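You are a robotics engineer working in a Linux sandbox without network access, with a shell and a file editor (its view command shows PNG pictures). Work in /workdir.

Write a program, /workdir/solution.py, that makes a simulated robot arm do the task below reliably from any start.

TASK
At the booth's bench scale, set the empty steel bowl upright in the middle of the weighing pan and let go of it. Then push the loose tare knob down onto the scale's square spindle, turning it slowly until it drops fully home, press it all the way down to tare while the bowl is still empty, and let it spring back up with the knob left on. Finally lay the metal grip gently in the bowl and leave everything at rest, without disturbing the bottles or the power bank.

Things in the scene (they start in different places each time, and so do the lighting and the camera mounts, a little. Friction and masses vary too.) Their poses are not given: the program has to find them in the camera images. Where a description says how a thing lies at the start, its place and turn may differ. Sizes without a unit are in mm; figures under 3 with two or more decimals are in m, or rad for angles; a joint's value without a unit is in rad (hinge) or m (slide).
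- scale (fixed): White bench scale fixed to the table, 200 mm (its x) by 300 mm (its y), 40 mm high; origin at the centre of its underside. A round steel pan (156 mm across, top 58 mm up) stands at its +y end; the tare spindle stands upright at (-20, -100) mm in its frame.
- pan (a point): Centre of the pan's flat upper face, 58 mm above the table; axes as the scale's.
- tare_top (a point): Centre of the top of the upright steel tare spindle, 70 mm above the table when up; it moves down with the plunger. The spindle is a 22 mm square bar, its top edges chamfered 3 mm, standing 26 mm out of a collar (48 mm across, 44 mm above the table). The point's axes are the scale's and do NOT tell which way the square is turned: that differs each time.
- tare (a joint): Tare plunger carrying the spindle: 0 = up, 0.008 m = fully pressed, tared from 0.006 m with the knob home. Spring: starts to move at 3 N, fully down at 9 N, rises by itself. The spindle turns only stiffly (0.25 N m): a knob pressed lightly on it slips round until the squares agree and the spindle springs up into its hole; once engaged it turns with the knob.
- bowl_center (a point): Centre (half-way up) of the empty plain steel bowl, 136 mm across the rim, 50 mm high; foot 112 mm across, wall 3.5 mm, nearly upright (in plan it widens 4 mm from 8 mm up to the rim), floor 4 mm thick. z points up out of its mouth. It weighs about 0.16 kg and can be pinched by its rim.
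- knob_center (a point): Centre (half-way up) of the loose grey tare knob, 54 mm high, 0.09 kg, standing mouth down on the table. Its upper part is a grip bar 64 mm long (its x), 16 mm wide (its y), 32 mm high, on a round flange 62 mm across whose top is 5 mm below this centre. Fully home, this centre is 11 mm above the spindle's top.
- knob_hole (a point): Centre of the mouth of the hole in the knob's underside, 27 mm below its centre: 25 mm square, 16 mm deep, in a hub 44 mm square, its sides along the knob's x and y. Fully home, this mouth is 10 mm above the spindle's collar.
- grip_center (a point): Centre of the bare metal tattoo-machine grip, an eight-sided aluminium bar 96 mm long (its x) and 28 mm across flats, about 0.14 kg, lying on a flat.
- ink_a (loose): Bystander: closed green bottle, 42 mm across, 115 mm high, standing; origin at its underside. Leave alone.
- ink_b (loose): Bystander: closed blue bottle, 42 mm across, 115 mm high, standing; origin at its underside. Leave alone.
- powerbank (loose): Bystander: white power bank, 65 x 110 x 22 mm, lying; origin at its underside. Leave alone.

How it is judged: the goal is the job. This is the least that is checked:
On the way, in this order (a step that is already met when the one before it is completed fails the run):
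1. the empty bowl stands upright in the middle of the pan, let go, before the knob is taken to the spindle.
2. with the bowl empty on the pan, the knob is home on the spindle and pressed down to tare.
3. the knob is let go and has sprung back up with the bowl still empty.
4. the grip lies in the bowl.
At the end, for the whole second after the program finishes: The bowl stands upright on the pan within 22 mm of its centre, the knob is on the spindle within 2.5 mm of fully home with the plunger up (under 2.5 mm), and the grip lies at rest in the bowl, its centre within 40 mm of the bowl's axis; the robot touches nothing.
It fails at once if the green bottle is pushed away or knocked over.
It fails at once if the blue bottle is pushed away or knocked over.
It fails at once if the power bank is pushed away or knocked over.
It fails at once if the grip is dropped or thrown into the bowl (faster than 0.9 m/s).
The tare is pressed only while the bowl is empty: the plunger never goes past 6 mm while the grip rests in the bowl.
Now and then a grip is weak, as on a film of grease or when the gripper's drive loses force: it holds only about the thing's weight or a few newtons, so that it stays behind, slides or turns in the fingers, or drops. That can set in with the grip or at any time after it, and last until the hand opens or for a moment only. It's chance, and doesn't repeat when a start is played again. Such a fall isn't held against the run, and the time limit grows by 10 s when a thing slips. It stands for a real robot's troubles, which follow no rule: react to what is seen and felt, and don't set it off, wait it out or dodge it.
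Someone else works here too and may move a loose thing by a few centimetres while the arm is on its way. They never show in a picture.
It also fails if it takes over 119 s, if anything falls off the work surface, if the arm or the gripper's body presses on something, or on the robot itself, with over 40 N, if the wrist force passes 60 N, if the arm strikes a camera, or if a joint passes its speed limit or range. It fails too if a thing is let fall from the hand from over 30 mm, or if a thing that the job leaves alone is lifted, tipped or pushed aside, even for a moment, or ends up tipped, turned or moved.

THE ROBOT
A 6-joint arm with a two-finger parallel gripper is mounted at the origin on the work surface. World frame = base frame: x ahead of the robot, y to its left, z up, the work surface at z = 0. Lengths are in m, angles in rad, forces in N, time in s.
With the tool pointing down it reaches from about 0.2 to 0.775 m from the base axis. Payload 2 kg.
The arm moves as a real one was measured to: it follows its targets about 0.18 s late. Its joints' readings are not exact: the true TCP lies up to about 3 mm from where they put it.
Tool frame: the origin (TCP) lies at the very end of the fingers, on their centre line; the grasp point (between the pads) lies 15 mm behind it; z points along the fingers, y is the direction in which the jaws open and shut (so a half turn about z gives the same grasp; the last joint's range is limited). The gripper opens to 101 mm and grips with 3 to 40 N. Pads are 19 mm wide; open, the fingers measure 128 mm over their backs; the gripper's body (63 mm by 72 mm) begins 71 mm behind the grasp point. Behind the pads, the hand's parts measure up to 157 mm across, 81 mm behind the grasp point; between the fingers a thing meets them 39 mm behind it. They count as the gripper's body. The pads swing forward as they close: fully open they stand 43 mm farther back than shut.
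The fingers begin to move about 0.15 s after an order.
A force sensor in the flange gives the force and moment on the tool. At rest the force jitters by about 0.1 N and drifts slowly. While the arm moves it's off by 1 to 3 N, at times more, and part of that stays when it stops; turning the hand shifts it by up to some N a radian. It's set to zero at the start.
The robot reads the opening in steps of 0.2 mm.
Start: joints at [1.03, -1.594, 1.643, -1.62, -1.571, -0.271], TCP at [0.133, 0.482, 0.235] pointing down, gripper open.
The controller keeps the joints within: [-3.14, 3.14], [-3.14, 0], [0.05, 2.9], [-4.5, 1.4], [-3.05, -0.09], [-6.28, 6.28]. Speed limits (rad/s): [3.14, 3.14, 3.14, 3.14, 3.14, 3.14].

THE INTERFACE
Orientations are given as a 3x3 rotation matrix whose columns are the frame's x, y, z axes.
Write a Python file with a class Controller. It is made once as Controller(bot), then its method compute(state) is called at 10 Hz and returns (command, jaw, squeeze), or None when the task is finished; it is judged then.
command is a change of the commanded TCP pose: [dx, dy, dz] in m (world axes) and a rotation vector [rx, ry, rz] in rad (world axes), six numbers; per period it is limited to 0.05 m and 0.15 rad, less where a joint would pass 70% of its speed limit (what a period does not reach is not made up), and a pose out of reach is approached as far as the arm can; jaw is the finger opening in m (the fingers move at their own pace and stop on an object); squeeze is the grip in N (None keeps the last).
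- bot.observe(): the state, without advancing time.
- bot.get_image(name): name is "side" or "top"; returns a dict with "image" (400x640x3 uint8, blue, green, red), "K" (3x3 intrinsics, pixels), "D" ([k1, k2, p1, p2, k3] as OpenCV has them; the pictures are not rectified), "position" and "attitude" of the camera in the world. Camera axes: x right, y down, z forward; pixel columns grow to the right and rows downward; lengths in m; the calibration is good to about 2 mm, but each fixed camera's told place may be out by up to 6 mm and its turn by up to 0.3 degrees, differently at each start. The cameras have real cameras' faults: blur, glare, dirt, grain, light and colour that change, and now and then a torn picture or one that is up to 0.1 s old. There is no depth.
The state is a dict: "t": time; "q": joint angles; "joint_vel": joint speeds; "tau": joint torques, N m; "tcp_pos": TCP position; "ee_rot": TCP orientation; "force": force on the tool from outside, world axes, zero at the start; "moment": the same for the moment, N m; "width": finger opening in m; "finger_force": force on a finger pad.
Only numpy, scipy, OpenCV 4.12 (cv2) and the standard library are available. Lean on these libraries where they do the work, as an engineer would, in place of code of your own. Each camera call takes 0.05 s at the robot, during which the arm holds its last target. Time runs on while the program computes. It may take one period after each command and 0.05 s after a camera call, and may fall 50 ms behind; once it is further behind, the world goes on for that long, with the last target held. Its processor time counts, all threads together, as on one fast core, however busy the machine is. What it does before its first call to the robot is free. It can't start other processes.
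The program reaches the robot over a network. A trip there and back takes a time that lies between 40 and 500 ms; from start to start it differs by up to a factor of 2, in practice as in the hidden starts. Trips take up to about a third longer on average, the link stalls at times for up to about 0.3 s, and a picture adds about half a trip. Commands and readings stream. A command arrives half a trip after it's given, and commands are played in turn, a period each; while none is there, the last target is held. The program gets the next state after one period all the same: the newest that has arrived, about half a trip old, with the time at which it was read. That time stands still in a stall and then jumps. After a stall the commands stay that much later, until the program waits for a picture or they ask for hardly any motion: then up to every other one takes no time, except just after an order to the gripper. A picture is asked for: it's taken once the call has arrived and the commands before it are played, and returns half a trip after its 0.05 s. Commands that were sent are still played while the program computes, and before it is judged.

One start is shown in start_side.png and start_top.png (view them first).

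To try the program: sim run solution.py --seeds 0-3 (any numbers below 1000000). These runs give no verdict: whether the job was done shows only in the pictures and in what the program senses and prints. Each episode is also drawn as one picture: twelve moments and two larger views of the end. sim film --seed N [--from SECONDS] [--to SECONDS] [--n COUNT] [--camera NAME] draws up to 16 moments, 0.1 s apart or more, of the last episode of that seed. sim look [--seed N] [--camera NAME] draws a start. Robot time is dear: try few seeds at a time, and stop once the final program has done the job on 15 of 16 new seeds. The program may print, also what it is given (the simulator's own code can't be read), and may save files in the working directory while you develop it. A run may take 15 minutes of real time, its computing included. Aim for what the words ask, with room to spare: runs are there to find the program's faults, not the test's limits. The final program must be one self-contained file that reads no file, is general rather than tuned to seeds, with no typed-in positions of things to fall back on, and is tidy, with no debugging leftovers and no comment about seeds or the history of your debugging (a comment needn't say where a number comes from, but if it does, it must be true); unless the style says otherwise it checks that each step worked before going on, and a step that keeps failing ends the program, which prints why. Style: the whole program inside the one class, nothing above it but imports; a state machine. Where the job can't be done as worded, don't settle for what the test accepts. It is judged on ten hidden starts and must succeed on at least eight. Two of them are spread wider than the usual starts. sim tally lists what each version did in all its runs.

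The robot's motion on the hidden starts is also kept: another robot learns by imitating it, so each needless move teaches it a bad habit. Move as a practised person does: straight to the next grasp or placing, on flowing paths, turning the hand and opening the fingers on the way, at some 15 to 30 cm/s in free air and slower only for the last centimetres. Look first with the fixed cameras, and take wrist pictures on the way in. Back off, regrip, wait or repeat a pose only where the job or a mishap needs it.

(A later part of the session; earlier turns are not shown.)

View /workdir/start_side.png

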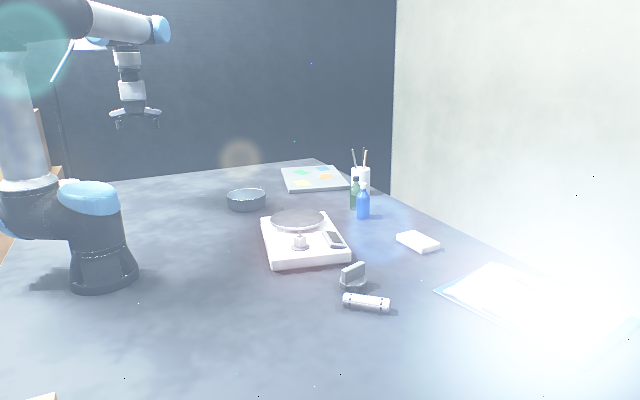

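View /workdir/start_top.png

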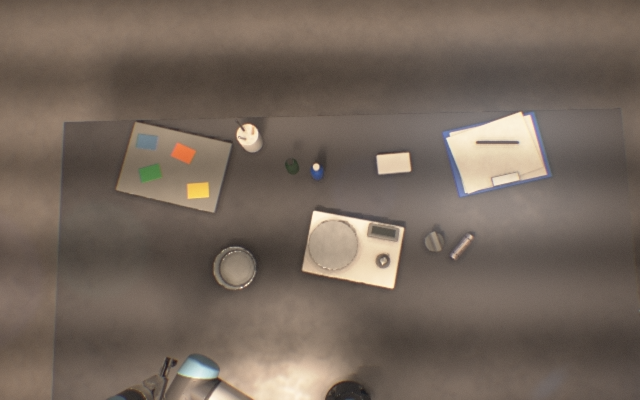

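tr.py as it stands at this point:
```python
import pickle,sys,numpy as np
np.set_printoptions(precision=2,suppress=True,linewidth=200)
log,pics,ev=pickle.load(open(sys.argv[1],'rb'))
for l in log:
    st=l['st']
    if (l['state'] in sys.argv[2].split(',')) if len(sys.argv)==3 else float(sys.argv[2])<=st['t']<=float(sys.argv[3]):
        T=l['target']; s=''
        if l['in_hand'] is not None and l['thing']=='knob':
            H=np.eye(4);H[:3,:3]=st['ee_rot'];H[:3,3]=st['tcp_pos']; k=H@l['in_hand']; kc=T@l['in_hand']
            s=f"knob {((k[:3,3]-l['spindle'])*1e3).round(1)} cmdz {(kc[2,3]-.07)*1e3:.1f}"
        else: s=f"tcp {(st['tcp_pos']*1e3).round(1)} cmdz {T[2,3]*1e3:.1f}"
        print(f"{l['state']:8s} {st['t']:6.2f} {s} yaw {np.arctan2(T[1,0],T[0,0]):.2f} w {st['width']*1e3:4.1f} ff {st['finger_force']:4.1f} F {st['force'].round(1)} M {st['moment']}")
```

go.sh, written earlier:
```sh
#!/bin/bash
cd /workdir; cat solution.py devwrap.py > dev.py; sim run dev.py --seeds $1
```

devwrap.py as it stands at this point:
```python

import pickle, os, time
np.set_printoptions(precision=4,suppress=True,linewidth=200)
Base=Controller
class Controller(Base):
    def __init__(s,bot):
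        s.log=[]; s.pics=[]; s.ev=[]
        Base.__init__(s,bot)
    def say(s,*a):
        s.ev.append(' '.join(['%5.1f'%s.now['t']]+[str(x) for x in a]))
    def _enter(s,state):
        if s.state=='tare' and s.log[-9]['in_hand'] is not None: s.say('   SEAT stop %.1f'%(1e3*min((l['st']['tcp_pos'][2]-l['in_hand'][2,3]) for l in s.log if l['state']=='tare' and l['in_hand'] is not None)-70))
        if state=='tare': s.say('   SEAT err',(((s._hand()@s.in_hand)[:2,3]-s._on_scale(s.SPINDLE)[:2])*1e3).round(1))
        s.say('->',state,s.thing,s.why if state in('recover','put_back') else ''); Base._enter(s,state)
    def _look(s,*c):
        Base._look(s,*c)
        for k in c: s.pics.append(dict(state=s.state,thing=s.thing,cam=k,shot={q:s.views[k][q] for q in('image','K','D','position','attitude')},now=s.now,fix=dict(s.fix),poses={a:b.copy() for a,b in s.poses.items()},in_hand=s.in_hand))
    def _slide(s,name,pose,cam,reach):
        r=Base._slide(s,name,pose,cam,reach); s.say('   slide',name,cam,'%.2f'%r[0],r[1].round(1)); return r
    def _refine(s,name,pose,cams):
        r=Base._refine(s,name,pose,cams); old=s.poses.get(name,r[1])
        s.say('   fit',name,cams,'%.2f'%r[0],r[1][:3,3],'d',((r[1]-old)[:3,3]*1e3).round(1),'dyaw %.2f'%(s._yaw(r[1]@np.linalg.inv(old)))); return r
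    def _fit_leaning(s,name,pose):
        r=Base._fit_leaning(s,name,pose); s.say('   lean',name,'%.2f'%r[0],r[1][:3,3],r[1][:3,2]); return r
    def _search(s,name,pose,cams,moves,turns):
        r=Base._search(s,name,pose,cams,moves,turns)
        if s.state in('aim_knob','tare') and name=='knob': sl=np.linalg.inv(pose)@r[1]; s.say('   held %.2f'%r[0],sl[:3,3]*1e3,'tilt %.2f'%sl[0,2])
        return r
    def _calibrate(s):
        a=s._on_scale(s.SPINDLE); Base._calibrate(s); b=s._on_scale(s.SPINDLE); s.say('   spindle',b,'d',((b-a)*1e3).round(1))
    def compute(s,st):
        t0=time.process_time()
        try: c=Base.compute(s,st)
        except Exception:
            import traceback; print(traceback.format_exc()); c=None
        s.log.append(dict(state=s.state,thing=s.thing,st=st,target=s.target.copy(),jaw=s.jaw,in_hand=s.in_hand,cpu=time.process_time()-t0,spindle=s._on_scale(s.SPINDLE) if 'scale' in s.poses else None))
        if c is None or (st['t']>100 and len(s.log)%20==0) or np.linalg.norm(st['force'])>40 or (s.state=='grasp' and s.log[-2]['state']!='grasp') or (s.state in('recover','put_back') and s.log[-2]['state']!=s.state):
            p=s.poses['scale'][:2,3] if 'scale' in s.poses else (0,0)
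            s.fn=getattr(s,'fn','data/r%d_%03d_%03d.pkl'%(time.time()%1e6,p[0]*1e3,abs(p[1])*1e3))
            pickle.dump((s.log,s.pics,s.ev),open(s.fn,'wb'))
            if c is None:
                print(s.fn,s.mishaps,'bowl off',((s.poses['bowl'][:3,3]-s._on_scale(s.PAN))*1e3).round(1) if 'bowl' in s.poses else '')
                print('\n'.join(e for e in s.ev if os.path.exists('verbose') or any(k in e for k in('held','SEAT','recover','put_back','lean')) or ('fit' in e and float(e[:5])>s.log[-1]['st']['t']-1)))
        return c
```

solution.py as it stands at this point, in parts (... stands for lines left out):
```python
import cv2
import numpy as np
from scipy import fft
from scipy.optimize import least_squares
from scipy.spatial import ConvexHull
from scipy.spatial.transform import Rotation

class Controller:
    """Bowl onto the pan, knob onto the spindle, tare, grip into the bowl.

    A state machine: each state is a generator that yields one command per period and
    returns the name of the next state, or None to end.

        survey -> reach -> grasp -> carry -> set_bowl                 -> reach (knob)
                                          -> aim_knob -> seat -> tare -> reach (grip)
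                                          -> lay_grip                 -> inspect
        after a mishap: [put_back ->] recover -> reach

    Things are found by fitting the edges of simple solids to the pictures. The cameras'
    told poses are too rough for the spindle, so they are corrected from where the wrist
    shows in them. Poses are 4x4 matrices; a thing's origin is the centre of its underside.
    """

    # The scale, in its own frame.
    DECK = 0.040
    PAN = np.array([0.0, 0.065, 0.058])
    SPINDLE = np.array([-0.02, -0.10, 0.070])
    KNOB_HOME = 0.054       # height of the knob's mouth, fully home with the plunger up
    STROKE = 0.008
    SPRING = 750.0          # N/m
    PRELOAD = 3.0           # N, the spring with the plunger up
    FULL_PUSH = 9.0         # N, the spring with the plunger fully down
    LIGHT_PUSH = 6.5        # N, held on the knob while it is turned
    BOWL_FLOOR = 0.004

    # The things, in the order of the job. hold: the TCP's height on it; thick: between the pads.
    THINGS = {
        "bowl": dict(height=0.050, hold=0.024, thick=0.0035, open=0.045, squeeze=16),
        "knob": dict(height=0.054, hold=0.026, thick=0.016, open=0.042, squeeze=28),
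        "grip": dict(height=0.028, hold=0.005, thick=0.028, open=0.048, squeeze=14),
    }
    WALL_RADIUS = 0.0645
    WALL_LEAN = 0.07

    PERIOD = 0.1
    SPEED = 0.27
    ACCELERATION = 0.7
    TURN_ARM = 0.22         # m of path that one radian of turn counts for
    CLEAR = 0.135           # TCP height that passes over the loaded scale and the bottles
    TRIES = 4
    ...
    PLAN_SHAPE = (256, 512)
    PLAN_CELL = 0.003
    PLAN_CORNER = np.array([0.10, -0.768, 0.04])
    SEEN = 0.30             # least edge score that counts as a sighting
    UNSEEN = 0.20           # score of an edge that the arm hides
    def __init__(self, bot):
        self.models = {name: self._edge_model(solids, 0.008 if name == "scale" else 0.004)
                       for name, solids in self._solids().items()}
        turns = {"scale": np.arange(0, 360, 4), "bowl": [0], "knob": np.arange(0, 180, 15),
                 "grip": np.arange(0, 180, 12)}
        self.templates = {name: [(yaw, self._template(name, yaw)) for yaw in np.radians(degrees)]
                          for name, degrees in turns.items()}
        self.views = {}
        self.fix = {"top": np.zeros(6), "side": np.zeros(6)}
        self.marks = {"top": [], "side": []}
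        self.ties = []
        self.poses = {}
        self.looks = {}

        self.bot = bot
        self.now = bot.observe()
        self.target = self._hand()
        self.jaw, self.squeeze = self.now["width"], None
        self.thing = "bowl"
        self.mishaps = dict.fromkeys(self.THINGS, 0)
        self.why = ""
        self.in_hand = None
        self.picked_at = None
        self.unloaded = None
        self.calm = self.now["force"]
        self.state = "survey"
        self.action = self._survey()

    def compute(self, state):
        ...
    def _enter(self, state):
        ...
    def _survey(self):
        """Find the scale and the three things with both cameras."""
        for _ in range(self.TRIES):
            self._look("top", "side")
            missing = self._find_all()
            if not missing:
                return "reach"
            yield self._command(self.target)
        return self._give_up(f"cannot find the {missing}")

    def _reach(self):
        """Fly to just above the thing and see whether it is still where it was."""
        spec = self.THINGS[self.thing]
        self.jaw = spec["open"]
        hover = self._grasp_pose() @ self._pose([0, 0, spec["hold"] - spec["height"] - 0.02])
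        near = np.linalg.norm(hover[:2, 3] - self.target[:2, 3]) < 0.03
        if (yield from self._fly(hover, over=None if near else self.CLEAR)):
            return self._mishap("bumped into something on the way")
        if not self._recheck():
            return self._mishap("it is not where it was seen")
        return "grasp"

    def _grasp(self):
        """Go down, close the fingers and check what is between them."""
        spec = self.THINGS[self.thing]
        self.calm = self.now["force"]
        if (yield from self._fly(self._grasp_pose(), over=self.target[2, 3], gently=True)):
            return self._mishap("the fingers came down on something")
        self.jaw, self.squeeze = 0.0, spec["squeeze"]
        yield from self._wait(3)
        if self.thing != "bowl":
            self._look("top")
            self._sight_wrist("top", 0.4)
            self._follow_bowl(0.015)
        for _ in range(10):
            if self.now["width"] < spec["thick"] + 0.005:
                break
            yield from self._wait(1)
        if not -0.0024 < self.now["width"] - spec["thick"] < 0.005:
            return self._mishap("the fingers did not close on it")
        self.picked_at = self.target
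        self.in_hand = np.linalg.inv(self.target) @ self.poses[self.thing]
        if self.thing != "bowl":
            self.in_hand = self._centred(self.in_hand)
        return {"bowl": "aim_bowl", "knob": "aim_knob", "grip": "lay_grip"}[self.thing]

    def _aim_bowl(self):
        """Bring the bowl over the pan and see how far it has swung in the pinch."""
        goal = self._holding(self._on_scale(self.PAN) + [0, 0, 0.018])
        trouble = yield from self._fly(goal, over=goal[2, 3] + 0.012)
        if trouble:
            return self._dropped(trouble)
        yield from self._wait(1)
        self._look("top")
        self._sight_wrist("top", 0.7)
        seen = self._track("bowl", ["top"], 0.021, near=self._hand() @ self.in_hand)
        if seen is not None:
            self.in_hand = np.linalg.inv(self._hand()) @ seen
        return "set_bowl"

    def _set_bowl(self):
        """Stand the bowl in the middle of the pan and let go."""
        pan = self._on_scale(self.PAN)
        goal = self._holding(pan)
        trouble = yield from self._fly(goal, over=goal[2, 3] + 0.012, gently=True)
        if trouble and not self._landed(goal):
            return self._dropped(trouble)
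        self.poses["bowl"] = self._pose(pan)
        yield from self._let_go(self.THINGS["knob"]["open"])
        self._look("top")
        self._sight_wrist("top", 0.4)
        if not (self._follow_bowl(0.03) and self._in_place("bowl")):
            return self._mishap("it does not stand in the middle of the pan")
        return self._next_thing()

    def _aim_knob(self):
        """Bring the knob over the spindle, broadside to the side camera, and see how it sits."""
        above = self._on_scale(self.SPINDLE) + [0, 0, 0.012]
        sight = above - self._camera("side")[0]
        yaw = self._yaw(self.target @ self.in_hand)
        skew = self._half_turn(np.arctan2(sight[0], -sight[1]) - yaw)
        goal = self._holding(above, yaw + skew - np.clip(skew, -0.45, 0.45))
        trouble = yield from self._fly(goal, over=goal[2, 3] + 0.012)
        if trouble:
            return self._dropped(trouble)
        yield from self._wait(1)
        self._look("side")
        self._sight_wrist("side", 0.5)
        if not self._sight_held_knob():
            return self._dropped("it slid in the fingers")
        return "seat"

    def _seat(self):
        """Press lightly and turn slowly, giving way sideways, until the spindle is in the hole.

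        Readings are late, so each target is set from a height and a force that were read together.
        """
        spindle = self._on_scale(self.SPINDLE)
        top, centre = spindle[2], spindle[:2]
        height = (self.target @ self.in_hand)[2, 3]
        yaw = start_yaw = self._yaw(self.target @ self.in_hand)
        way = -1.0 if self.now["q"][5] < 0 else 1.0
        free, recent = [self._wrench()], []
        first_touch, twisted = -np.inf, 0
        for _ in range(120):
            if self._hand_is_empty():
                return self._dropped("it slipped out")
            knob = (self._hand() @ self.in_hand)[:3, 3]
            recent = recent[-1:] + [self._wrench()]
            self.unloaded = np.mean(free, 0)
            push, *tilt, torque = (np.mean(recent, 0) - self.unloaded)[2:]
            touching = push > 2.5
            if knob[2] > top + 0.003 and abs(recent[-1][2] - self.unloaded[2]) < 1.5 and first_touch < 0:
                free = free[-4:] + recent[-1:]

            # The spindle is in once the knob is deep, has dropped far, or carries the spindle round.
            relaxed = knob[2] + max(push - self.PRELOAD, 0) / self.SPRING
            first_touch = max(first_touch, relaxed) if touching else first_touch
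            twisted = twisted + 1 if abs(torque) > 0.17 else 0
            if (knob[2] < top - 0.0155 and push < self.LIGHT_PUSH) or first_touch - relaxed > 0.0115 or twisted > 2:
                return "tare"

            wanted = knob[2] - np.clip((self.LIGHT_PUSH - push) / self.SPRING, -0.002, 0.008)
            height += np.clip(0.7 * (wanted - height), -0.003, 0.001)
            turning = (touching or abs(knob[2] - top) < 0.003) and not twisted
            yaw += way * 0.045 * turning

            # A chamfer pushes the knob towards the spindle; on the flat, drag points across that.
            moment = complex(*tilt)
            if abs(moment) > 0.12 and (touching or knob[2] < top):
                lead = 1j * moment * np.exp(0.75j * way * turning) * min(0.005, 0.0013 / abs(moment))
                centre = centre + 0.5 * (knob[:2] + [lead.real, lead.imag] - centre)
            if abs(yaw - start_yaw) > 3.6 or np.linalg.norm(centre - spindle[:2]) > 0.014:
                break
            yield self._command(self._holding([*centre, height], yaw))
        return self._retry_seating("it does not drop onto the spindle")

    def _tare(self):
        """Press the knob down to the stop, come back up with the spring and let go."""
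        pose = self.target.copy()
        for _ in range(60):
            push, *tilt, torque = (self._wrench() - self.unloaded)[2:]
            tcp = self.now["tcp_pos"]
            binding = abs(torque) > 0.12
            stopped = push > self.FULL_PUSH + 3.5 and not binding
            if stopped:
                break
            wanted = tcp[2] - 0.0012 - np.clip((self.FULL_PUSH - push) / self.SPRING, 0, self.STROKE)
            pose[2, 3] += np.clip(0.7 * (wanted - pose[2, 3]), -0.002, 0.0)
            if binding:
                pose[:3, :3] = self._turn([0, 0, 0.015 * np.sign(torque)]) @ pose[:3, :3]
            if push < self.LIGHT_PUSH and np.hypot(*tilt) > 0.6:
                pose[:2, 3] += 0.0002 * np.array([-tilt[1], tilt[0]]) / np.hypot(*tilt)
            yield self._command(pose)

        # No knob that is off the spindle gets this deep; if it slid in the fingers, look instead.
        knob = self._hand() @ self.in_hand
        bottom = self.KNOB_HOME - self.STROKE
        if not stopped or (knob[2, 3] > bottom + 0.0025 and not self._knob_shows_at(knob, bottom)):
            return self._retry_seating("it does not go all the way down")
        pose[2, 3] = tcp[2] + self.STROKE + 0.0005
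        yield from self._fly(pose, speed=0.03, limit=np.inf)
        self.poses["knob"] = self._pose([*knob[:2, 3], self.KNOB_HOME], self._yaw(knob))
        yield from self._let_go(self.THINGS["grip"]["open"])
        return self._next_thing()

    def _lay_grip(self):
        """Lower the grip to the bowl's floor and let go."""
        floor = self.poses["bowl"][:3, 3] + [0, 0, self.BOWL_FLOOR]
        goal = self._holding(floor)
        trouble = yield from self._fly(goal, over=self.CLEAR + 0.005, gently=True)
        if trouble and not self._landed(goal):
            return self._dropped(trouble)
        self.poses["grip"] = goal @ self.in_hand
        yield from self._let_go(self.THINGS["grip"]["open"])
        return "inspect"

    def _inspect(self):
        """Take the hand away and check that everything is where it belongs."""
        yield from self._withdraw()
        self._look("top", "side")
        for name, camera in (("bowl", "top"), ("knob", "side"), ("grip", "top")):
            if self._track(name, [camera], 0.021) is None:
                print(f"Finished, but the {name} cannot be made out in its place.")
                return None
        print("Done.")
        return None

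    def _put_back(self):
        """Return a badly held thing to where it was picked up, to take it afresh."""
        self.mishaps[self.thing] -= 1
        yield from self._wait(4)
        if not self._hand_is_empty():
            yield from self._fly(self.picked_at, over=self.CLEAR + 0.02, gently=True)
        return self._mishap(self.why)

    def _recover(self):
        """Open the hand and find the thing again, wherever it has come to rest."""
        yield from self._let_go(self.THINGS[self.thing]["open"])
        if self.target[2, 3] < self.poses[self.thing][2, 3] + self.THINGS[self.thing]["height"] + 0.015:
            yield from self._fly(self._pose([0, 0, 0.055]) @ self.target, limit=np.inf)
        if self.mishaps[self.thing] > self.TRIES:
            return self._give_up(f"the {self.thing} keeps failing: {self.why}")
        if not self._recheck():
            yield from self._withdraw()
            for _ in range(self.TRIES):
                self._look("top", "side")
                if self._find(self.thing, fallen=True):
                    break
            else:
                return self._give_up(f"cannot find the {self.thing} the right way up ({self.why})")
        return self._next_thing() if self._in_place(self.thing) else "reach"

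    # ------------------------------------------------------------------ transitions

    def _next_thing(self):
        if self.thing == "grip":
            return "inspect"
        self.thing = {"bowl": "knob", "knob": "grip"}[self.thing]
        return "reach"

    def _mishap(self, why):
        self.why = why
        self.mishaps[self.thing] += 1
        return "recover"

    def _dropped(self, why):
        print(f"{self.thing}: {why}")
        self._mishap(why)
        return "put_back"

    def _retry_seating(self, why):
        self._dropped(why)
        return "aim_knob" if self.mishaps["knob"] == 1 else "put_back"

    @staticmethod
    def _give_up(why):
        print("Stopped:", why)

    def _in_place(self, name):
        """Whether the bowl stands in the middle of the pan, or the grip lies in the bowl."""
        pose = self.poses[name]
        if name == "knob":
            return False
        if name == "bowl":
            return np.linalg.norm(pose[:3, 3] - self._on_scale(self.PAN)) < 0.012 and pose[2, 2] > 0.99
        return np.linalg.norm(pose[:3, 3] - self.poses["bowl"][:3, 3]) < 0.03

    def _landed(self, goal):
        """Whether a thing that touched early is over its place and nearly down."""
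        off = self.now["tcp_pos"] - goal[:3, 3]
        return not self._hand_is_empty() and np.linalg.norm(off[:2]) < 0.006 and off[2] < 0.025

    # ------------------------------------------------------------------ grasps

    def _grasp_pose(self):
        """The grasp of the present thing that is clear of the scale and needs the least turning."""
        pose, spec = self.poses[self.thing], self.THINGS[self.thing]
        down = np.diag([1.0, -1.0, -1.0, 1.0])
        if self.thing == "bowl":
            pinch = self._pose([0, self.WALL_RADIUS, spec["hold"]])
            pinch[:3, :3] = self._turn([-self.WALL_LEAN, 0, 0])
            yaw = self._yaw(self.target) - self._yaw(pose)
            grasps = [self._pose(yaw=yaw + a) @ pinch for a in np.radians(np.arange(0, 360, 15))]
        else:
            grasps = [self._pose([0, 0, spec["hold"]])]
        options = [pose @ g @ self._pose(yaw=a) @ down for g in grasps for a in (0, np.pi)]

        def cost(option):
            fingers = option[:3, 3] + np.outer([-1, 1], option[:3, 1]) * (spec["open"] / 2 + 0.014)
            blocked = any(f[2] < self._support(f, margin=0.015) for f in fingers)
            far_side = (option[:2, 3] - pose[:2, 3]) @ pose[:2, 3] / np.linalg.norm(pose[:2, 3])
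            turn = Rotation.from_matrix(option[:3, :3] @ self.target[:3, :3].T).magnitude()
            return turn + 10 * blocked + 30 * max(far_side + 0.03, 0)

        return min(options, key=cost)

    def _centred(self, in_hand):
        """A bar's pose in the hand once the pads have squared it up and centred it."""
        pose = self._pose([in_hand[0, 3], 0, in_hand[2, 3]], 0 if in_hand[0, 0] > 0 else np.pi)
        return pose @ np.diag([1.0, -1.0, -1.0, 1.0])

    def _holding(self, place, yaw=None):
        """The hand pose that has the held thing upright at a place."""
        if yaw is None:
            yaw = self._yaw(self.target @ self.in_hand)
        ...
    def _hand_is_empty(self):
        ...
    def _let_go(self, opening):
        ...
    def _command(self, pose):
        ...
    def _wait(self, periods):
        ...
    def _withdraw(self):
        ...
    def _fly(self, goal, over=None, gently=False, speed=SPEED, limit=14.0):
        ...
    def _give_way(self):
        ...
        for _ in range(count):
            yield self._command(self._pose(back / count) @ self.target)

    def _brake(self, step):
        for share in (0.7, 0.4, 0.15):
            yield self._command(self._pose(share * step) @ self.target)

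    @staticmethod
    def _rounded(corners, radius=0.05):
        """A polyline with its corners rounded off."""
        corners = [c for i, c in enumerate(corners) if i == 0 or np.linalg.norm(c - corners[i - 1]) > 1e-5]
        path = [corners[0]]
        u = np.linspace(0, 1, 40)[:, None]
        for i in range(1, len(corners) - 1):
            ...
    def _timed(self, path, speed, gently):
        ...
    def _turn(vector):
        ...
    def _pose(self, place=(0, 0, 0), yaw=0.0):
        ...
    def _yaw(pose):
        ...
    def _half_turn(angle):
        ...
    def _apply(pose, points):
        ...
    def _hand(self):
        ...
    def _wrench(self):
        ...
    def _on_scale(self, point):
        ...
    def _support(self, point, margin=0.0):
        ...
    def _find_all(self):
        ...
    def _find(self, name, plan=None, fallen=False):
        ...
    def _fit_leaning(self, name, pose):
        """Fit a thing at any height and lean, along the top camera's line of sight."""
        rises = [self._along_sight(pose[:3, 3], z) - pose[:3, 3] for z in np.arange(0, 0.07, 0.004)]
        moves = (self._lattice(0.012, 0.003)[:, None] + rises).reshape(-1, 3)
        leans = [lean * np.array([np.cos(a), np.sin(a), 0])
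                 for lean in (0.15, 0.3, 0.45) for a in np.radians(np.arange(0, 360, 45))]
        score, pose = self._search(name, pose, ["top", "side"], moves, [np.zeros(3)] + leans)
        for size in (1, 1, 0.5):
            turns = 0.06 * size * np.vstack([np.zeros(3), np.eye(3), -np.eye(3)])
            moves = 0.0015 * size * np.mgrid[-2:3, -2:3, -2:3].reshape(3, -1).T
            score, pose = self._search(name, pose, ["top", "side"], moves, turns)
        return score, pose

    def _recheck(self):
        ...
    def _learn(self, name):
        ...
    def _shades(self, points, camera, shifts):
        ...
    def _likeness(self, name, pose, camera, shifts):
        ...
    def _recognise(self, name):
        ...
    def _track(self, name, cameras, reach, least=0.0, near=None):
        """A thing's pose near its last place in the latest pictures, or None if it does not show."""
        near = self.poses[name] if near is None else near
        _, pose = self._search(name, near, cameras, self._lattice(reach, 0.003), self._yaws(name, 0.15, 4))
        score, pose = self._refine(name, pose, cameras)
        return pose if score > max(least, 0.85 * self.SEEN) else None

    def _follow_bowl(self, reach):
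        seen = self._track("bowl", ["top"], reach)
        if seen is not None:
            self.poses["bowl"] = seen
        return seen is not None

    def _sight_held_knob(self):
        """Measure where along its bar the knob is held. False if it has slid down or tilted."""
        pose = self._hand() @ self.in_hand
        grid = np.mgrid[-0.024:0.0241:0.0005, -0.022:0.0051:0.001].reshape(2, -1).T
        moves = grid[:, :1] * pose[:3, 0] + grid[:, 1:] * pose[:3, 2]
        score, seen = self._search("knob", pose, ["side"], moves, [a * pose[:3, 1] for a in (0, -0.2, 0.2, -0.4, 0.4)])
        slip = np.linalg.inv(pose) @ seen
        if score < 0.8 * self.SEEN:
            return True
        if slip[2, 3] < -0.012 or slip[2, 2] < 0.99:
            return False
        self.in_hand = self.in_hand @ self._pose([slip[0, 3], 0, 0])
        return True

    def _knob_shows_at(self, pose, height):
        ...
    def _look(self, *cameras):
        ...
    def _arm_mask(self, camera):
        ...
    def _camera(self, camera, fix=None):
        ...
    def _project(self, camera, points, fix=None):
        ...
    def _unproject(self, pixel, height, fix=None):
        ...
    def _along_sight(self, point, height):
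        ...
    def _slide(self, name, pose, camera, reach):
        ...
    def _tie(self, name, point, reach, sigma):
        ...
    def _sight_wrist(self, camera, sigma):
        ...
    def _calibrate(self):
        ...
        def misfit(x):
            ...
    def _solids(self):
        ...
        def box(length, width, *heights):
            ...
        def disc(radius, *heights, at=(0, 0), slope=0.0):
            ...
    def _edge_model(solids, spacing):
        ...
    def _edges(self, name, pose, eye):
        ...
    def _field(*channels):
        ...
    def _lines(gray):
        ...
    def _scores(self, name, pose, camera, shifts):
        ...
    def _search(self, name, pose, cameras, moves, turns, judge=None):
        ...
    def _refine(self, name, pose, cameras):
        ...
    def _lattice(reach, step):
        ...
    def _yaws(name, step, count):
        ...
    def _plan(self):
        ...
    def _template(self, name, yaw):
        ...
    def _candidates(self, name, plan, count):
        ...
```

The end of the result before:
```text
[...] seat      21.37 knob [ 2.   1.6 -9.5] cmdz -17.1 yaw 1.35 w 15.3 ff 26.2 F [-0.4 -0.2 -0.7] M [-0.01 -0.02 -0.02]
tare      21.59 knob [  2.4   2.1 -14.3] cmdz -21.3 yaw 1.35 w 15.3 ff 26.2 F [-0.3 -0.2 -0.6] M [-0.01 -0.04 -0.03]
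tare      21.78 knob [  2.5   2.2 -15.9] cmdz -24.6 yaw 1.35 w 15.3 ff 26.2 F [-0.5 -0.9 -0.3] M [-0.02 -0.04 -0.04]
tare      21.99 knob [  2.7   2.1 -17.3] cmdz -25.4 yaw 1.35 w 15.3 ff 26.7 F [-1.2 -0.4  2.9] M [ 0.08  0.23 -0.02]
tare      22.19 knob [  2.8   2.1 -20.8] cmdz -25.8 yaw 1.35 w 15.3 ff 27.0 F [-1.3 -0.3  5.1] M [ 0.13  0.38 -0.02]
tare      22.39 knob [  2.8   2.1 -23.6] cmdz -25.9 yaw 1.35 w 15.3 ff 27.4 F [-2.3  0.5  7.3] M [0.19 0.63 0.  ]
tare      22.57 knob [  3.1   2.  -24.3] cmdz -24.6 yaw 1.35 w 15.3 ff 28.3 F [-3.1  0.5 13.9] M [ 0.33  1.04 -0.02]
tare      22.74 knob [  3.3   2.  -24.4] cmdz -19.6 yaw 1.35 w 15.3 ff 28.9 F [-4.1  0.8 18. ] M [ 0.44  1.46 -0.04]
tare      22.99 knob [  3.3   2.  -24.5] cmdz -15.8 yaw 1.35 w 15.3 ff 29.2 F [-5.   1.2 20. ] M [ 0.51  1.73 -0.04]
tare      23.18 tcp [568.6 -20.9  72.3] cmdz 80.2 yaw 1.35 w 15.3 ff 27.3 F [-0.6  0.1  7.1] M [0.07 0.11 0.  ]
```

```bash
cd /workdir && python3 - <<'E'
s=open('solution.py').read()
def R(a,b,n=1):
    global s
    assert s.count(a)>=1,a
    if n==1: assert s.count(a)==1,(a,s.count(a))
    s=s.replace(a,b)
R('''        survey -> reach -> grasp -> carry -> set_bowl                 -> reach (knob)
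                                          -> aim_knob -> seat -> tare -> reach (grip)
                                          -> lay_grip                 -> inspect
        after a mishap: [put_back ->] recover -> reach
''','''        survey -> reach -> grasp -> aim_bowl -> set_bowl     -> reach (knob)
                                 -> aim_knob -> seat -> tare -> reach (grip)
                                 -> lay_grip                 -> inspect
        after a mishap: [put_back ->] recover -> reach
''')
R('''    KNOB_HOME = 0.054 ''','''    AIM_TRIM = np.array([0.002, 0.002, 0.0])    # the spindle is felt this far from where it is seen, on average
    KNOB_HOME = 0.054 ''')
R("open=0.048, squeeze=14","open=0.056, squeeze=14")
R('''        self.why = ""
''','''        self.why = ""
        self.tared = False
''')
R('''        self.jaw = spec["open"]
        hover = self._grasp_pose() @ self._pose([0, 0, spec["hold"] - spec["height"] - 0.02])
''','''        grasp = self._grasp_pose()
        self.jaw = spec["thick"] + 0.016 if self._cramped(grasp) else spec["open"]
        hover = grasp @ self._pose([0, 0, spec["hold"] - spec["height"] - 0.02])
''')
R('''            self._follow_bowl(0.015)
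''','''            if not self._earlier_work_stands():
                yield from self._let_go(spec["open"])
                self._next_thing()
                return self._mishap("it is out of its place", "reach")
''')
R('''        if not (self._follow_bowl(0.03) and self._in_place("bowl")):''','''        if not (self._follow("bowl") and self._in_place("bowl")):''')
R('above = self._on_scale(self.SPINDLE) + [0, 0, 0.012]','above = self._on_scale(self.SPINDLE + self.AIM_TRIM) + [0, 0, 0.012]')
R('spindle = self._on_scale(self.SPINDLE)\n','spindle = self._on_scale(self.SPINDLE + self.AIM_TRIM)\n')
R('''            if (knob[2] < top - 0.0155 and push < self.LIGHT_PUSH) or first_touch - relaxed > 0.0115 or twisted > 2:
''','''            deep = knob[2] < top - 0.0155 and push < self.LIGHT_PUSH
            if deep or (first_touch - relaxed > 0.0115 and not touching) or twisted > 2:
''')
R('''        self.poses["knob"] = self._pose([*knob[:2, 3], self.KNOB_HOME], self._yaw(knob))
''','''        self.poses["knob"] = self._pose([*self._on_scale(self.SPINDLE)[:2], self.KNOB_HOME], self._yaw(knob))
        self.tared = True
''')
R('''        yield from self._let_go(self.THINGS["grip"]["open"])
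        return "inspect"''','''        yield from self._let_go(self.THINGS["grip"]["thick"] + 0.016)
        return "inspect"''')
old=s[s.index('        self._look("top", "side")\n        for name, camera in'):s.index('    def _put_back')]
R(old,'''        self._look("top")
        for name in self.THINGS:
            if not (self._follow(name) and self._in_place(name)):
                return self._give_up(f"all steps are made, but the {name} cannot be made out in its place")
        print("Done.")
        return None

''')
R('''        self.mishaps[self.thing] -= 1
''','')
R('''        return self._mishap(self.why)
''','''        return "recover"
''')
R('''        return self._next_thing() if self._in_place(self.thing) else "reach"
''','''        return self._next_thing()
''')
old=s[s.index('    def _next_thing(self):'):s.index('    @staticmethod\n    def _give_up')]
R(old,'''    def _next_thing(self):
        """Go for the first thing that is not in its place."""
        for name in self.THINGS:
            if not self._in_place(name):
                self.thing = name
                return "reach"
        return "inspect"

    def _mishap(self, why, then="recover"):
        print(f"{self.thing}: {why}")
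        self.why = why
        self.mishaps[self.thing] += 1
        return then

    def _retry_seating(self, why):
        return self._mishap(why, "put_back" if self.mishaps["knob"] else "aim_knob")

''')
import re
s=re.sub(r'self\._dropped\((.*)\)\n',r'self._mishap(\1, "put_back")\n',s)
old=s[s.index('    def _in_place(self, name):'):s.index('    def _landed(')]
R(old,'''    def _in_place(self, name):
        """Whether the bowl stands in the middle of the pan, the knob has tared, the grip lies in the bowl."""
        pose = self.poses[name]
        if name == "bowl":
            return np.linalg.norm(pose[:3, 3] - self._on_scale(self.PAN)) < 0.013 and pose[2, 2] > 0.99
        if name == "knob":
            return self.tared and np.linalg.norm((pose[:3, 3] - self._on_scale(self.SPINDLE))[:2]) < 0.015
        return np.linalg.norm(pose[:3, 3] - self.poses["bowl"][:3, 3]) < 0.035

    def _earlier_work_stands(self):
        """Whether the things already placed are still there, as far as the top picture shows."""
        placed = ["bowl"] if self.thing == "knob" else ["bowl", "knob"]
        for name in placed:
            self._follow(name, least=0.4)
        return all(map(self._in_place, placed))

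''')
old=s[s.index('        def cost(option):'):s.index('    def _centred(')]
R(old,'''        def cost(option):
            far_side = (option[:2, 3] - pose[:2, 3]) @ pose[:2, 3] / np.linalg.norm(pose[:2, 3])
            turn = Rotation.from_matrix(option[:3, :3] @ self.target[:3, :3].T).magnitude()
            return turn + 10 * self._cramped(option) + 30 * max(far_side + 0.03, 0)

        return min(options, key=cost)

    def _cramped(self, grasp):
        """Whether an open finger would come down on the scale, or close beside it."""
        fingers = grasp[:3, 3] + np.outer([-1, 1], grasp[:3, 1]) * (self.THINGS[self.thing]["open"] / 2 + 0.014)
        return any(finger[2] < self._support(finger, margin=0.012) for finger in fingers)

''')
old=s[s.index('    def _follow_bowl('):s.index('    def _sight_held_knob')]
R(old,'''    def _follow(self, name, least=0.0):
        """Update a placed thing's pose from the top picture. False if it does not show."""
        seen = self._track(name, ["top"], 0.033 if name == "bowl" else 0.021, least)
        if seen is not None:
            self.poses[name] = seen
        return seen is not None

''')
R("slip[2, 3] < -0.012 or","slip[2, 3] < -0.018 or")
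R("np.arange(0, 0.07, 0.004)","np.arange(0, 0.078, 0.004)")
open('solution.py','w').write(s)
E
grep -n "_dropped\|_follow_bowl\|plainness" solution.py; ./go.sh 7,100,101,102
```

```text
seed 7: ran (12.77 s, 0.83 s of it while the program computed)
  peaks (forces smoothed over 0.04 s; joint_speed as a share of its limit): {'wrist_N': 4.23, 'joint_speed': 0.19}
  printed:
    Traceback (most recent call last):
      File "/workdir/dev.py", line 975, in compute
        try: c=Base.compute(s,st)
               ~~~~~~~~~~~~^^^^^^
      File "/workdir/dev.py", line 94, in compute
        return next(self.action)
      File "/workdir/dev.py", line 125, in _reach
        if not self._recheck():
               ~~~~~~~~~~~~~^^
      File "/workdir/dev.py", line 597, in _recheck
        seen = self._track(name, cameras, 0.066, 0.4) if name == "bowl" else self._recognise(name)
                                                                             ~~~~~~~~~~~~~~~^^^^^^
      File "/workdir/dev.py", line 628, in _recognise
        score, pose = self._search(name, pose, ["side"], moves, yaws, self._likeness)
                      ~~~~~~~~~~~~^^^^^^^^^^^^^^^^^^^^^^^^^^^^^^^^^^^^^^^^^^^^^^^^^^^
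    TypeError: Controller._search() takes 6 positional arguments but 7 were given
    
    data/r220185_491_140.pkl {'bowl': 0, 'knob': 0, 'grip': 0} bowl off [ 1.  -1.8  0. ]
seed 100: ran (13.55 s, 0.73 s of it while the program computed)
  peaks (forces smoothed over 0.04 s; joint_speed as a share of its limit): {'wrist_N': 4.29, 'joint_speed': 0.18}
  printed:
    Traceback (most recent call last):
      File "/workdir/dev.py", line 975, in compute
        try: c=Base.compute(s,st)
               ~~~~~~~~~~~~^^^^^^
      File "/workdir/dev.py", line 94, in compute
        return next(self.action)
      File "/workdir/dev.py", line 125, in _reach
        if not self._recheck():
               ~~~~~~~~~~~~~^^
      File "/workdir/dev.py", line 597, in _recheck
        seen = self._track(name, cameras, 0.066, 0.4) if name == "bowl" else self._recognise(name)
                                                                             ~~~~~~~~~~~~~~~^^^^^^
      File "/workdir/dev.py", line 628, in _recognise
        score, pose = self._search(name, pose, ["side"], moves, yaws, self._likeness)
                      ~~~~~~~~~~~~^^^^^^^^^^^^^^^^^^^^^^^^^^^^^^^^^^^^^^^^^^^^^^^^^^^
    TypeError: Controller._search() takes 6 positional arguments but 7 were given
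    
    data/r220186_558_108.pkl {'bowl': 0, 'knob': 0, 'grip': 0} bowl off [ 1.2 -1.8  0. ]
seed 101: ran (14.19 s, 0.42 s of it while the program computed)
  peaks (forces smoothed over 0.04 s; joint_speed as a share of its limit): {'wrist_N': 3.46, 'joint_speed': 0.15}
  printed:
    Traceback (most recent call last):
      File "/workdir/dev.py", line 975, in compute
        try: c=Base.compute(s,st)
               ~~~~~~~~~~~~^^^^^^
      File "/workdir/dev.py", line 94, in compute
        return next(self.action)
      File "/workdir/dev.py", line 125, in _reach
        if not self._recheck():
               ~~~~~~~~~~~~~^^
      File "/workdir/dev.py", line 597, in _recheck
        seen = self._track(name, cameras, 0.066, 0.4) if name == "bowl" else self._recognise(name)
                                                                             ~~~~~~~~~~~~~~~^^^^^^
      File "/workdir/dev.py", line 628, in _recognise
        score, pose = self._search(name, pose, ["side"], moves, yaws, self._likeness)
                      ~~~~~~~~~~~~^^^^^^^^^^^^^^^^^^^^^^^^^^^^^^^^^^^^^^^^^^^^^^^^^^^
    TypeError: Controller._search() takes 6 positional arguments but 7 were given
    
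    data/r220186_677_010.pkl {'bowl': 0, 'knob': 0, 'grip': 0} bowl off [ 1.2 -2.3  0. ]
seed 102: ran (21.02 s, 0.69 s of it while the program computed)
  peaks (forces smoothed over 0.04 s; joint_speed as a share of its limit): {'wrist_N': 2.72, 'joint_speed': 0.18}; upsets: ['bowl was moved 26 mm at 3.2 s']
  printed:
    bowl: it slipped out
    Traceback (most recent call last):
      File "/workdir/dev.py", line 975, in compute
        try: c=Base.compute(s,st)
               ~~~~~~~~~~~~^^^^^^
      File "/workdir/dev.py", line 94, in compute
        return next(self.action)
      File "/workdir/dev.py", line 125, in _reach
        if not self._recheck():
               ~~~~~~~~~~~~~^^
      File "/workdir/dev.py", line 597, in _recheck
        seen = self._track(name, cameras, 0.066, 0.4) if name == "bowl" else self._recognise(name)
                                                                             ~~~~~~~~~~~~~~~^^^^^^
      File "/workdir/dev.py", line 628, in _recognise
        score, pose = self._search(name, pose, ["side"], moves, yaws, self._likeness)
                      ~~~~~~~~~~~~^^^^^^^^^^^^^^^^^^^^^^^^^^^^^^^^^^^^^^^^^^^^^^^^^^^
    TypeError: Controller._search() takes 6 positional arguments but 7 were given
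    
    data/r220188_482_051.pkl {'bowl': 1, 'knob': 0, 'grip': 0} bowl off [-0.8 -2.6  0. ]
      7.5 -> put_back bowl it slipped out
      7.9 -> recover bowl it slipped out
seed 7 drawn, picture: /workdir/pics/film_44_7.png
seed 100 drawn, picture: /workdir/pics/film_44_100.png
seed 101 drawn, picture: /workdir/pics/film_44_101.png
seed 102 drawn, picture: /workdir/pics/film_44_102.png
4 run
```

```bash
cd /workdir && python3 - <<'E'
s=open('devwrap.py').read()
s=s.replace("def _search(s,name,pose,cams,moves,turns):\n        r=Base._search(s,name,pose,cams,moves,turns)","def _search(s,name,pose,cams,moves,turns,judge=None):\n        r=Base._search(s,name,pose,cams,moves,turns,judge)\n        if judge and len(turns)==7: s.say('   like',name,'%.2f'%r[0],((r[1]-s.poses[name])[:2,3]*1e3).round(1),'%.2f'%s._yaw(r[1]@np.linalg.inv(s.poses[name])))")
s=s.replace("('held','SEAT',","('held','like','SEAT',")
s=s.replace("pickle.dump((s.log","if not getattr(s,'mock',0): pickle.dump((s.log")
open('devwrap.py','w').write(s)
E
cat > smoke.py <<'E'
# offline replay: feeds a logged run's states and pictures, state by state
import pickle,sys,numpy as np
exec(open('solution.py').read()+open('devwrap.py').read())
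log,pics,ev=pickle.load(open(sys.argv[1],'rb'))
class Bot:
    def observe(s): return s.st
    def get_image(s,c):
        P=[p for p in pics if p['cam']==c and p['state']==C.state and p['thing']==C.thing] or sorted([p for p in pics if p['cam']==c],key=lambda p:abs(p['now']['t']-s.st['t']))
        s.st=P[0]['now']; return P[0]['shot']
b=Bot(); b.st=log[0]['st']; C=Controller(b); C.mock=1; key=None
for n in range(1200):
    if key!=(C.state,C.thing): key=(C.state,C.thing); i=1
    L=[l for l in log if (l['state'],l['thing'])==key]
    if L: b.st=L[min(i,len(L)-1)]['st']
    i+=1
    if C.compute(b.st) is None: break
print(n,[e[6:] for e in C.ev if '->' in e])
E
OMP_NUM_THREADS=1 python3 smoke.py data/r219616_601_071.pkl; OMP_NUM_THREADS=1 python3 smoke.py data/r219614_638_111.pkl;  python3 tr.py data/r220188_482_051.pkl 2.0 8.5 | cut -c1-140
```

```text
bowl: the fingers did not close on it
bowl: the fingers did not close on it
bowl: the fingers did not close on it
bowl: the fingers did not close on it
bowl: the fingers did not close on it
Stopped: the bowl keeps failing: the fingers did not close on it
data/r220239_600_068.pkl {'bowl': 5, 'knob': 0, 'grip': 0} bowl off [-256.3  194.1  -58. ]
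  4.8 -> recover bowl the fingers did not close on it
  4.8 -> recover bowl the fingers did not close on it
  4.8 -> recover bowl the fingers did not close on it
  4.8 -> recover bowl the fingers did not close on it
  4.8 -> recover bowl the fingers did not close on it
182 ['-> reach bowl ', '-> grasp bowl ', '-> recover bowl the fingers did not close on it', '-> reach bowl ', '-> grasp bowl ', '-> recover bowl the fingers did not close on it', '-> reach bowl ', '-> grasp bowl ', '-> recover bowl the fingers did not close on it', '-> reach bowl ', '-> grasp bowl ', '-> recover bowl the fingers did not close on it', '-> reach bowl ', '-> grasp bowl ', '-> recover bowl the fingers did not close on it', '-> None bowl ']
bowl: the fingers did not close on it
bowl: the fingers did not close on it
bowl: the fingers did not close on it
bowl: the fingers did not close on it
bowl: the fingers did not close on it
Stopped: the bowl keeps failing: the fingers did not close on it
data/r220241_636_106.pkl {'bowl': 5, 'knob': 0, 'grip': 0} bowl off [-96.9 297.  -58. ]
  5.3 -> recover bowl the fingers did not close on it
  5.3 -> recover bowl the fingers did not close on it
  5.3 -> recover bowl the fingers did not close on it
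  5.3 -> recover bowl the fingers did not close on it
  5.3 -> recover bowl the fingers did not close on it
186 ['-> reach bowl ', '-> grasp bowl ', '-> recover bowl the fingers did not close on it', '-> reach bowl ', '-> grasp bowl ', '-> recover bowl the fingers did not close on it', '-> reach bowl ', '-> grasp bowl ', '-> recover bowl the fingers did not close on it', '-> reach bowl ', '-> grasp bowl ', '-> recover bowl the fingers did not close on it', '-> reach bowl ', '-> grasp bowl ', '-> recover bowl the fingers did not close on it', '-> None bowl ']
reach      2.09 tcp [140.6 479.6 233. ] cmdz 201.3 yaw 1.30 w 89.3 ff  0.0 F [-0.5  0.3  0.7] M [0.03 0.1  0.  ]
reach      2.20 tcp [152.2 476.  229.7] cmdz 194.6 yaw 1.30 w 76.4 ff  0.0 F [-0.7  0.2  0.5] M [ 0.05  0.1  -0.01]
reach      2.29 tcp [166.7 471.5 225.6] cmdz 187.9 yaw 1.30 w 62.8 ff  0.0 F [-0.6 -1.3 -0.3] M [ 0.03  0.1  -0.02]
reach      2.39 tcp [186.3 465.4 220.1] cmdz 181.1 yaw 1.30 w 46.3 ff  0.0 F [ 0.2 -0.6 -0.5] M [ 0.03  0.06 -0.01]
reach      2.49 tcp [208.5 458.3 213.8] cmdz 174.4 yaw 1.30 w 45.1 ff  0.0 F [ 0.   0.3 -0.5] M [0.02 0.03 0.01]
reach      2.58 tcp [229.8 451.5 207.8] cmdz 167.7 yaw 1.30 w 45.1 ff  0.0 F [-0.4  0.1  0.2] M [-0.    0.05  0.  ]
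reach      2.69 tcp [255.5 443.3 200.6] cmdz 160.9 yaw 1.30 w 45.1 ff  0.0 F [ 0.4 -0.1 -1.1] M [0.02 0.06 0.  ]
reach      2.78 tcp [277.3 436.2 194.4] cmdz 154.2 yaw 1.30 w 45.1 ff  0.0 F [-0.1 -1.  -0.8] M [0.02 0.05 0.01]
reach      2.89 tcp [303.1 427.8 187.2] cmdz 147.4 yaw 1.30 w 45.1 ff  0.0 F [-0.2  0.7 -0.1] M [0.01 0.05 0.  ]
reach      2.98 tcp [324.7 420.8 181.1] cmdz 136.6 yaw 1.30 w 45.1 ff  0.0 F [ 0.9 -0.3  1.5] M [ 0.01  0.03 -0.01]
reach      3.08 tcp [345.7 414.  175.2] cmdz 119.9 yaw 1.30 w 45.1 ff  0.0 F [-1.   0.9  1.4] M [ 0.02  0.07 -0.  ]
reach      3.17 tcp [367.  407.1 169.2] cmdz 99.0 yaw 1.30 w 45.1 ff  0.0 F [0.3 0.4 1.4] M [0.02 0.09 0.02]
reach      3.28 tcp [394.6 398.2 161.4] cmdz 82.9 yaw 1.30 w 45.1 ff  0.0 F [-0.5  1.9  0.1] M [ 0.03  0.09 -0.01]
reach      3.39 tcp [420.4 389.9 154.1] cmdz 73.2 yaw 1.30 w 45.1 ff  0.0 F [ 0.4  1.5 -0.2] M [0.03 0.06 0.01]
reach      3.50 tcp [445.2 381.8 145. ] cmdz 69.9 yaw 1.30 w 45.1 ff  0.0 F [-0.2  1.2  0.6] M [-0.    0.02  0.  ]
grasp      3.59 tcp [463.  376.  133.6] cmdz 69.9 yaw 1.30 w 45.1 ff  0.0 F [0.6 0.3 0.2] M [-0.   -0.02 -0.03]
grasp      4.68 tcp [487.5 367.4  69.9] cmdz 68.4 yaw 1.30 w 45.1 ff  0.0 F [0.4 0.2 0.7] M [ 0.03  0.11 -0.02]
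grasp      4.77 tcp [487.5 367.4  69.9] cmdz 59.8 yaw 1.30 w 45.1 ff  0.0 F [0.4 0.2 0.7] M [ 0.03  0.1  -0.  ]
grasp      4.88 tcp [487.5 367.4  69.9] cmdz 50.1 yaw 1.30 w 45.1 ff  0.0 F [0.2 0.2 0.7] M [ 0.03  0.12 -0.  ]
grasp      4.98 tcp [487.2 367.4  69.9] cmdz 42.3 yaw 1.30 w 45.1 ff  0.0 F [0.9 0.  0.7] M [ 0.02  0.07 -0.02]
grasp      5.08 tcp [485.5 367.5  69.7] cmdz 36.2 yaw 1.30 w 45.1 ff  0.0 F [ 0.3 -0.1  0.1] M [ 0.02  0.06 -0.  ]
grasp      5.17 tcp [480.6 367.8  68.6] cmdz 31.4 yaw 1.30 w 45.1 ff  0.0 F [0.5 0.7 0.6] M [ 0.02  0.08 -0.  ]
grasp      5.28 tcp [473.8 368.4  63.3] cmdz 27.7 yaw 1.30 w 45.1 ff  0.0 F [-0.1  1.1  0.5] M [0.04 0.16 0.  ]
grasp      5.38 tcp [469.5 368.6  56.6] cmdz 25.4 yaw 1.30 w 45.1 ff  0.0 F [ 0.1  0.7 -0.1] M [0.01 0.17 0.01]
grasp      5.46 tcp [467.3 368.7  51.2] cmdz 24.0 yaw 1.30 w 45.1 ff  0.0 F [0.1 0.3 0.7] M [ 0.03  0.12 -0.01]
grasp      5.58 tcp [465.6 368.8  42.9] cmdz 24.0 yaw 1.30 w 45.1 ff  0.0 F [-0.3 -0.2  0.4] M [0.05 0.13 0.  ]
grasp      5.68 tcp [465.1 368.8  37.1] cmdz 24.0 yaw 1.30 w 45.1 ff  0.0 F [0.4 0.4 1. ] M [ 0.05  0.12 -0.  ]
grasp      5.74 tcp [464.9 368.8  34.1] cmdz 24.0 yaw 1.30 w 45.1 ff  0.0 F [0.1 0.8 1. ] M [ 0.04  0.11 -0.01]
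grasp      5.88 tcp [464.8 368.8  28.6] cmdz 24.0 yaw 1.30 w 45.1 ff  0.0 F [-0.   0.3  0.3] M [0.04 0.12 0.01]
grasp      5.98 tcp [464.7 368.8  26.1] cmdz 24.0 yaw 1.30 w 45.1 ff  0.0 F [-0.2 -0.3  0.1] M [ 0.04  0.11 -0.02]
grasp      6.03 tcp [464.7 368.8  25.3] cmdz 24.0 yaw 1.30 w 45.1 ff  0.0 F [-0.7 -0.1  0. ] M [0.02 0.12 0.01]
grasp      6.19 tcp [464.7 368.8  24.2] cmdz 24.0 yaw 1.30 w 30.5 ff  0.0 F [-0.   0.4 -0.3] M [0.03 0.1  0.  ]
grasp      6.28 tcp [464.7 368.8  24.1] cmdz 24.0 yaw 1.30 w 19.8 ff  0.0 F [-0.1  0.4 -0.2] M [0.04 0.12 0.  ]
aim_bowl   6.39 tcp [464.8 368.8  24.1] cmdz 27.2 yaw 1.30 w  5.9 ff 14.5 F [-0.7  2.1  5.9] M [ 0.22 -0.16  0.13]
aim_bowl   6.48 tcp [465.  368.9  24.2] cmdz 36.6 yaw 1.30 w  5.2 ff 12.8 F [0.2 0.5 1.9] M [-0.08 -0.11  0.05]
aim_bowl   6.57 tcp [464.9 368.9  24.2] cmdz 52.3 yaw 1.30 w  5.2 ff 13.9 F [0.7 0.6 1.2] M [ 0.11 -0.21  0.07]
aim_bowl   6.69 tcp [464.8 368.8  24.1] cmdz 74.2 yaw 1.30 w  5.9 ff  5.0 F [0.5 1.1 0.3] M [ 0.07 -0.09  0.04]
aim_bowl   6.78 tcp [464.8 368.8  24.1] cmdz 94.0 yaw 1.30 w  5.9 ff  4.8 F [ 0.7  0.6 -0.1] M [ 0.05 -0.1   0.02]
aim_bowl   6.89 tcp [464.7 368.8  25.3] cmdz 106.2 yaw 1.30 w  5.9 ff  4.0 F [ 0.3 -0.  -0.6] M [ 0.01 -0.03  0.  ]
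aim_bowl   6.99 tcp [464.6 368.7  30.1] cmdz 111.8 yaw 1.30 w  5.7 ff  4.2 F [-0.2  0.5 -1.2] M [ 0.04  0.14 -0.01]
aim_bowl   7.08 tcp [464.6 368.7  38.1] cmdz 112.0 yaw 1.30 w  5.6 ff  4.2 F [ 0.2  1.  -1.4] M [0.08 0.22 0.02]
aim_bowl   7.19 tcp [464.8 368.4  56. ] cmdz 112.0 yaw 1.30 w  0.5 ff  0.0 F [ 0.2  0.4 -1.1] M [0.09 0.1  0.01]
aim_bowl   7.27 tcp [464.7 366.6  70.2] cmdz 112.0 yaw 1.30 w  0.0 ff  0.0 F [ 0.   1.4 -0. ] M [0.12 0.12 0.  ]
aim_bowl   7.36 tcp [463.9 360.6  86.6] cmdz 112.0 yaw 1.30 w -0.0 ff  0.0 F [ 0.5  1.5 -0.3] M [0.13 0.1  0.01]
put_back   7.47 tcp [461.5 345.5 101.8] cmdz 112.0 yaw 1.30 w -0.0 ff  0.0 F [ 0.1  1.2 -0.5] M [0.14 0.1  0.01]
put_back   7.58 tcp [458.4 325.9 108.5] cmdz 112.0 yaw 1.30 w -0.0 ff  0.0 F [0.2 0.6 0.3] M [0.06 0.11 0.01]
put_back   7.63 tcp [456.4 313.4 110.3] cmdz 112.0 yaw 1.30 w -0.0 ff  0.0 F [ 1.1  1.2 -0.3] M [-0.02  0.12 -0.02]
put_back   7.77 tcp [452.2 289.4 111.8] cmdz 112.0 yaw 1.30 w -0.0 ff  0.0 F [ 0.2  0.4 -1. ] M [-0.07  0.13 -0.01]
recover    7.88 tcp [450.  277.4 112. ] cmdz 112.0 yaw 1.30 w -0.0 ff  0.0 F [ 0.8  0.2 -0.5] M [-0.07  0.11 -0.02]
recover    7.97 tcp [449.1 272.3 112.1] cmdz 112.0 yaw 1.30 w -0.0 ff  0.0 F [0.5 0.8 0.1] M [-0.04  0.11 -0.01]
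recover    8.08 tcp [448.6 270.  112. ] cmdz 112.0 yaw 1.30 w -0.0 ff  0.0 F [ 0.3  0.2 -0.9] M [ 0.02  0.11 -0.  ]
reach      8.16 tcp [448.5 269.4 112. ] cmdz 115.1 yaw 1.30 w -0.0 ff  0.0 F [ 0.3  0.6 -0.3] M [ 0.03  0.11 -0.01]
```

```bash
cd /workdir && sed -i "s/L=\[l for l in log if (l\['state'\],l\['thing'\])==key\]/L=[l for j,l in enumerate(log) if key in [(m['state'],m['thing']) for m in log[max(j-1,0):j+1]]]/" smoke.py && OMP_NUM_THREADS=1 python3 smoke.py data/r219616_601_071.pkl; OMP_NUM_THREADS=1 python3 smoke.py data/r219614_638_111.pkl
```

```text
Done.
data/r220260_600_068.pkl {'bowl': 0, 'knob': 0, 'grip': 0} bowl off [ 2.8 -1.8  0. ]
 12.6    like knob 0.92 [0. 0.] 0.03
 16.9    held 0.42 [-0. -0.  2.] tilt -0.00
 21.6    SEAT err [2.4 2.1]
 23.4    SEAT stop -24.5
 26.5    like grip 0.94 [-2.  0.] 0.00
 34.9    fit bowl ['top'] 0.78 [0.6157 0.1335 0.058 ] d [0.  0.3 0. ] dyaw 0.00
 34.9    fit knob ['top'] 0.89 [ 0.5661 -0.0247  0.054 ] d [-0.2  0.3  0. ] dyaw -0.03
 34.9    fit grip ['top'] 0.59 [0.621 0.131 0.062] d [ 5.2 -2.3  0. ] dyaw 0.00
277 ['-> reach bowl ', '-> grasp bowl ', '-> aim_bowl bowl ', '-> set_bowl bowl ', '-> reach knob ', '-> grasp knob ', '-> aim_knob knob ', '-> seat knob ', '-> tare knob ', '-> reach grip ', '-> grasp grip ', '-> lay_grip grip ', '-> inspect grip ', '-> None grip ']
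Done.
data/r220261_636_106.pkl {'bowl': 0, 'knob': 0, 'grip': 0} bowl off [-0.  -2.9  0. ]
 12.6    like knob 0.90 [-1. -1.] -0.00
 17.3    held 0.25 [1.5 0.  1. ] tilt -0.00
 22.5    SEAT err [3.4 3.9]
 24.2    SEAT stop -23.8
 27.4    like grip 0.88 [-2. -2.] -0.00
 34.9    fit bowl ['top'] 0.86 [0.6282 0.173  0.058 ] d [ 0.  -0.3  0. ] dyaw -0.00
 34.9    fit knob ['top'] 0.65 [0.635  0.0117 0.054 ] d [0.5 0.  0. ] dyaw -0.06
 34.9    fit grip ['top'] 0.61 [0.6287 0.1735 0.062 ] d [0.5 0.3 0. ] dyaw -0.03
295 ['-> reach bowl ', '-> grasp bowl ', '-> aim_bowl bowl ', '-> set_bowl bowl ', '-> reach knob ', '-> grasp knob ', '-> aim_knob knob ', '-> seat knob ', '-> tare knob ', '-> reach grip ', '-> grasp grip ', '-> lay_grip grip ', '-> inspect grip ', '-> None grip ']
```

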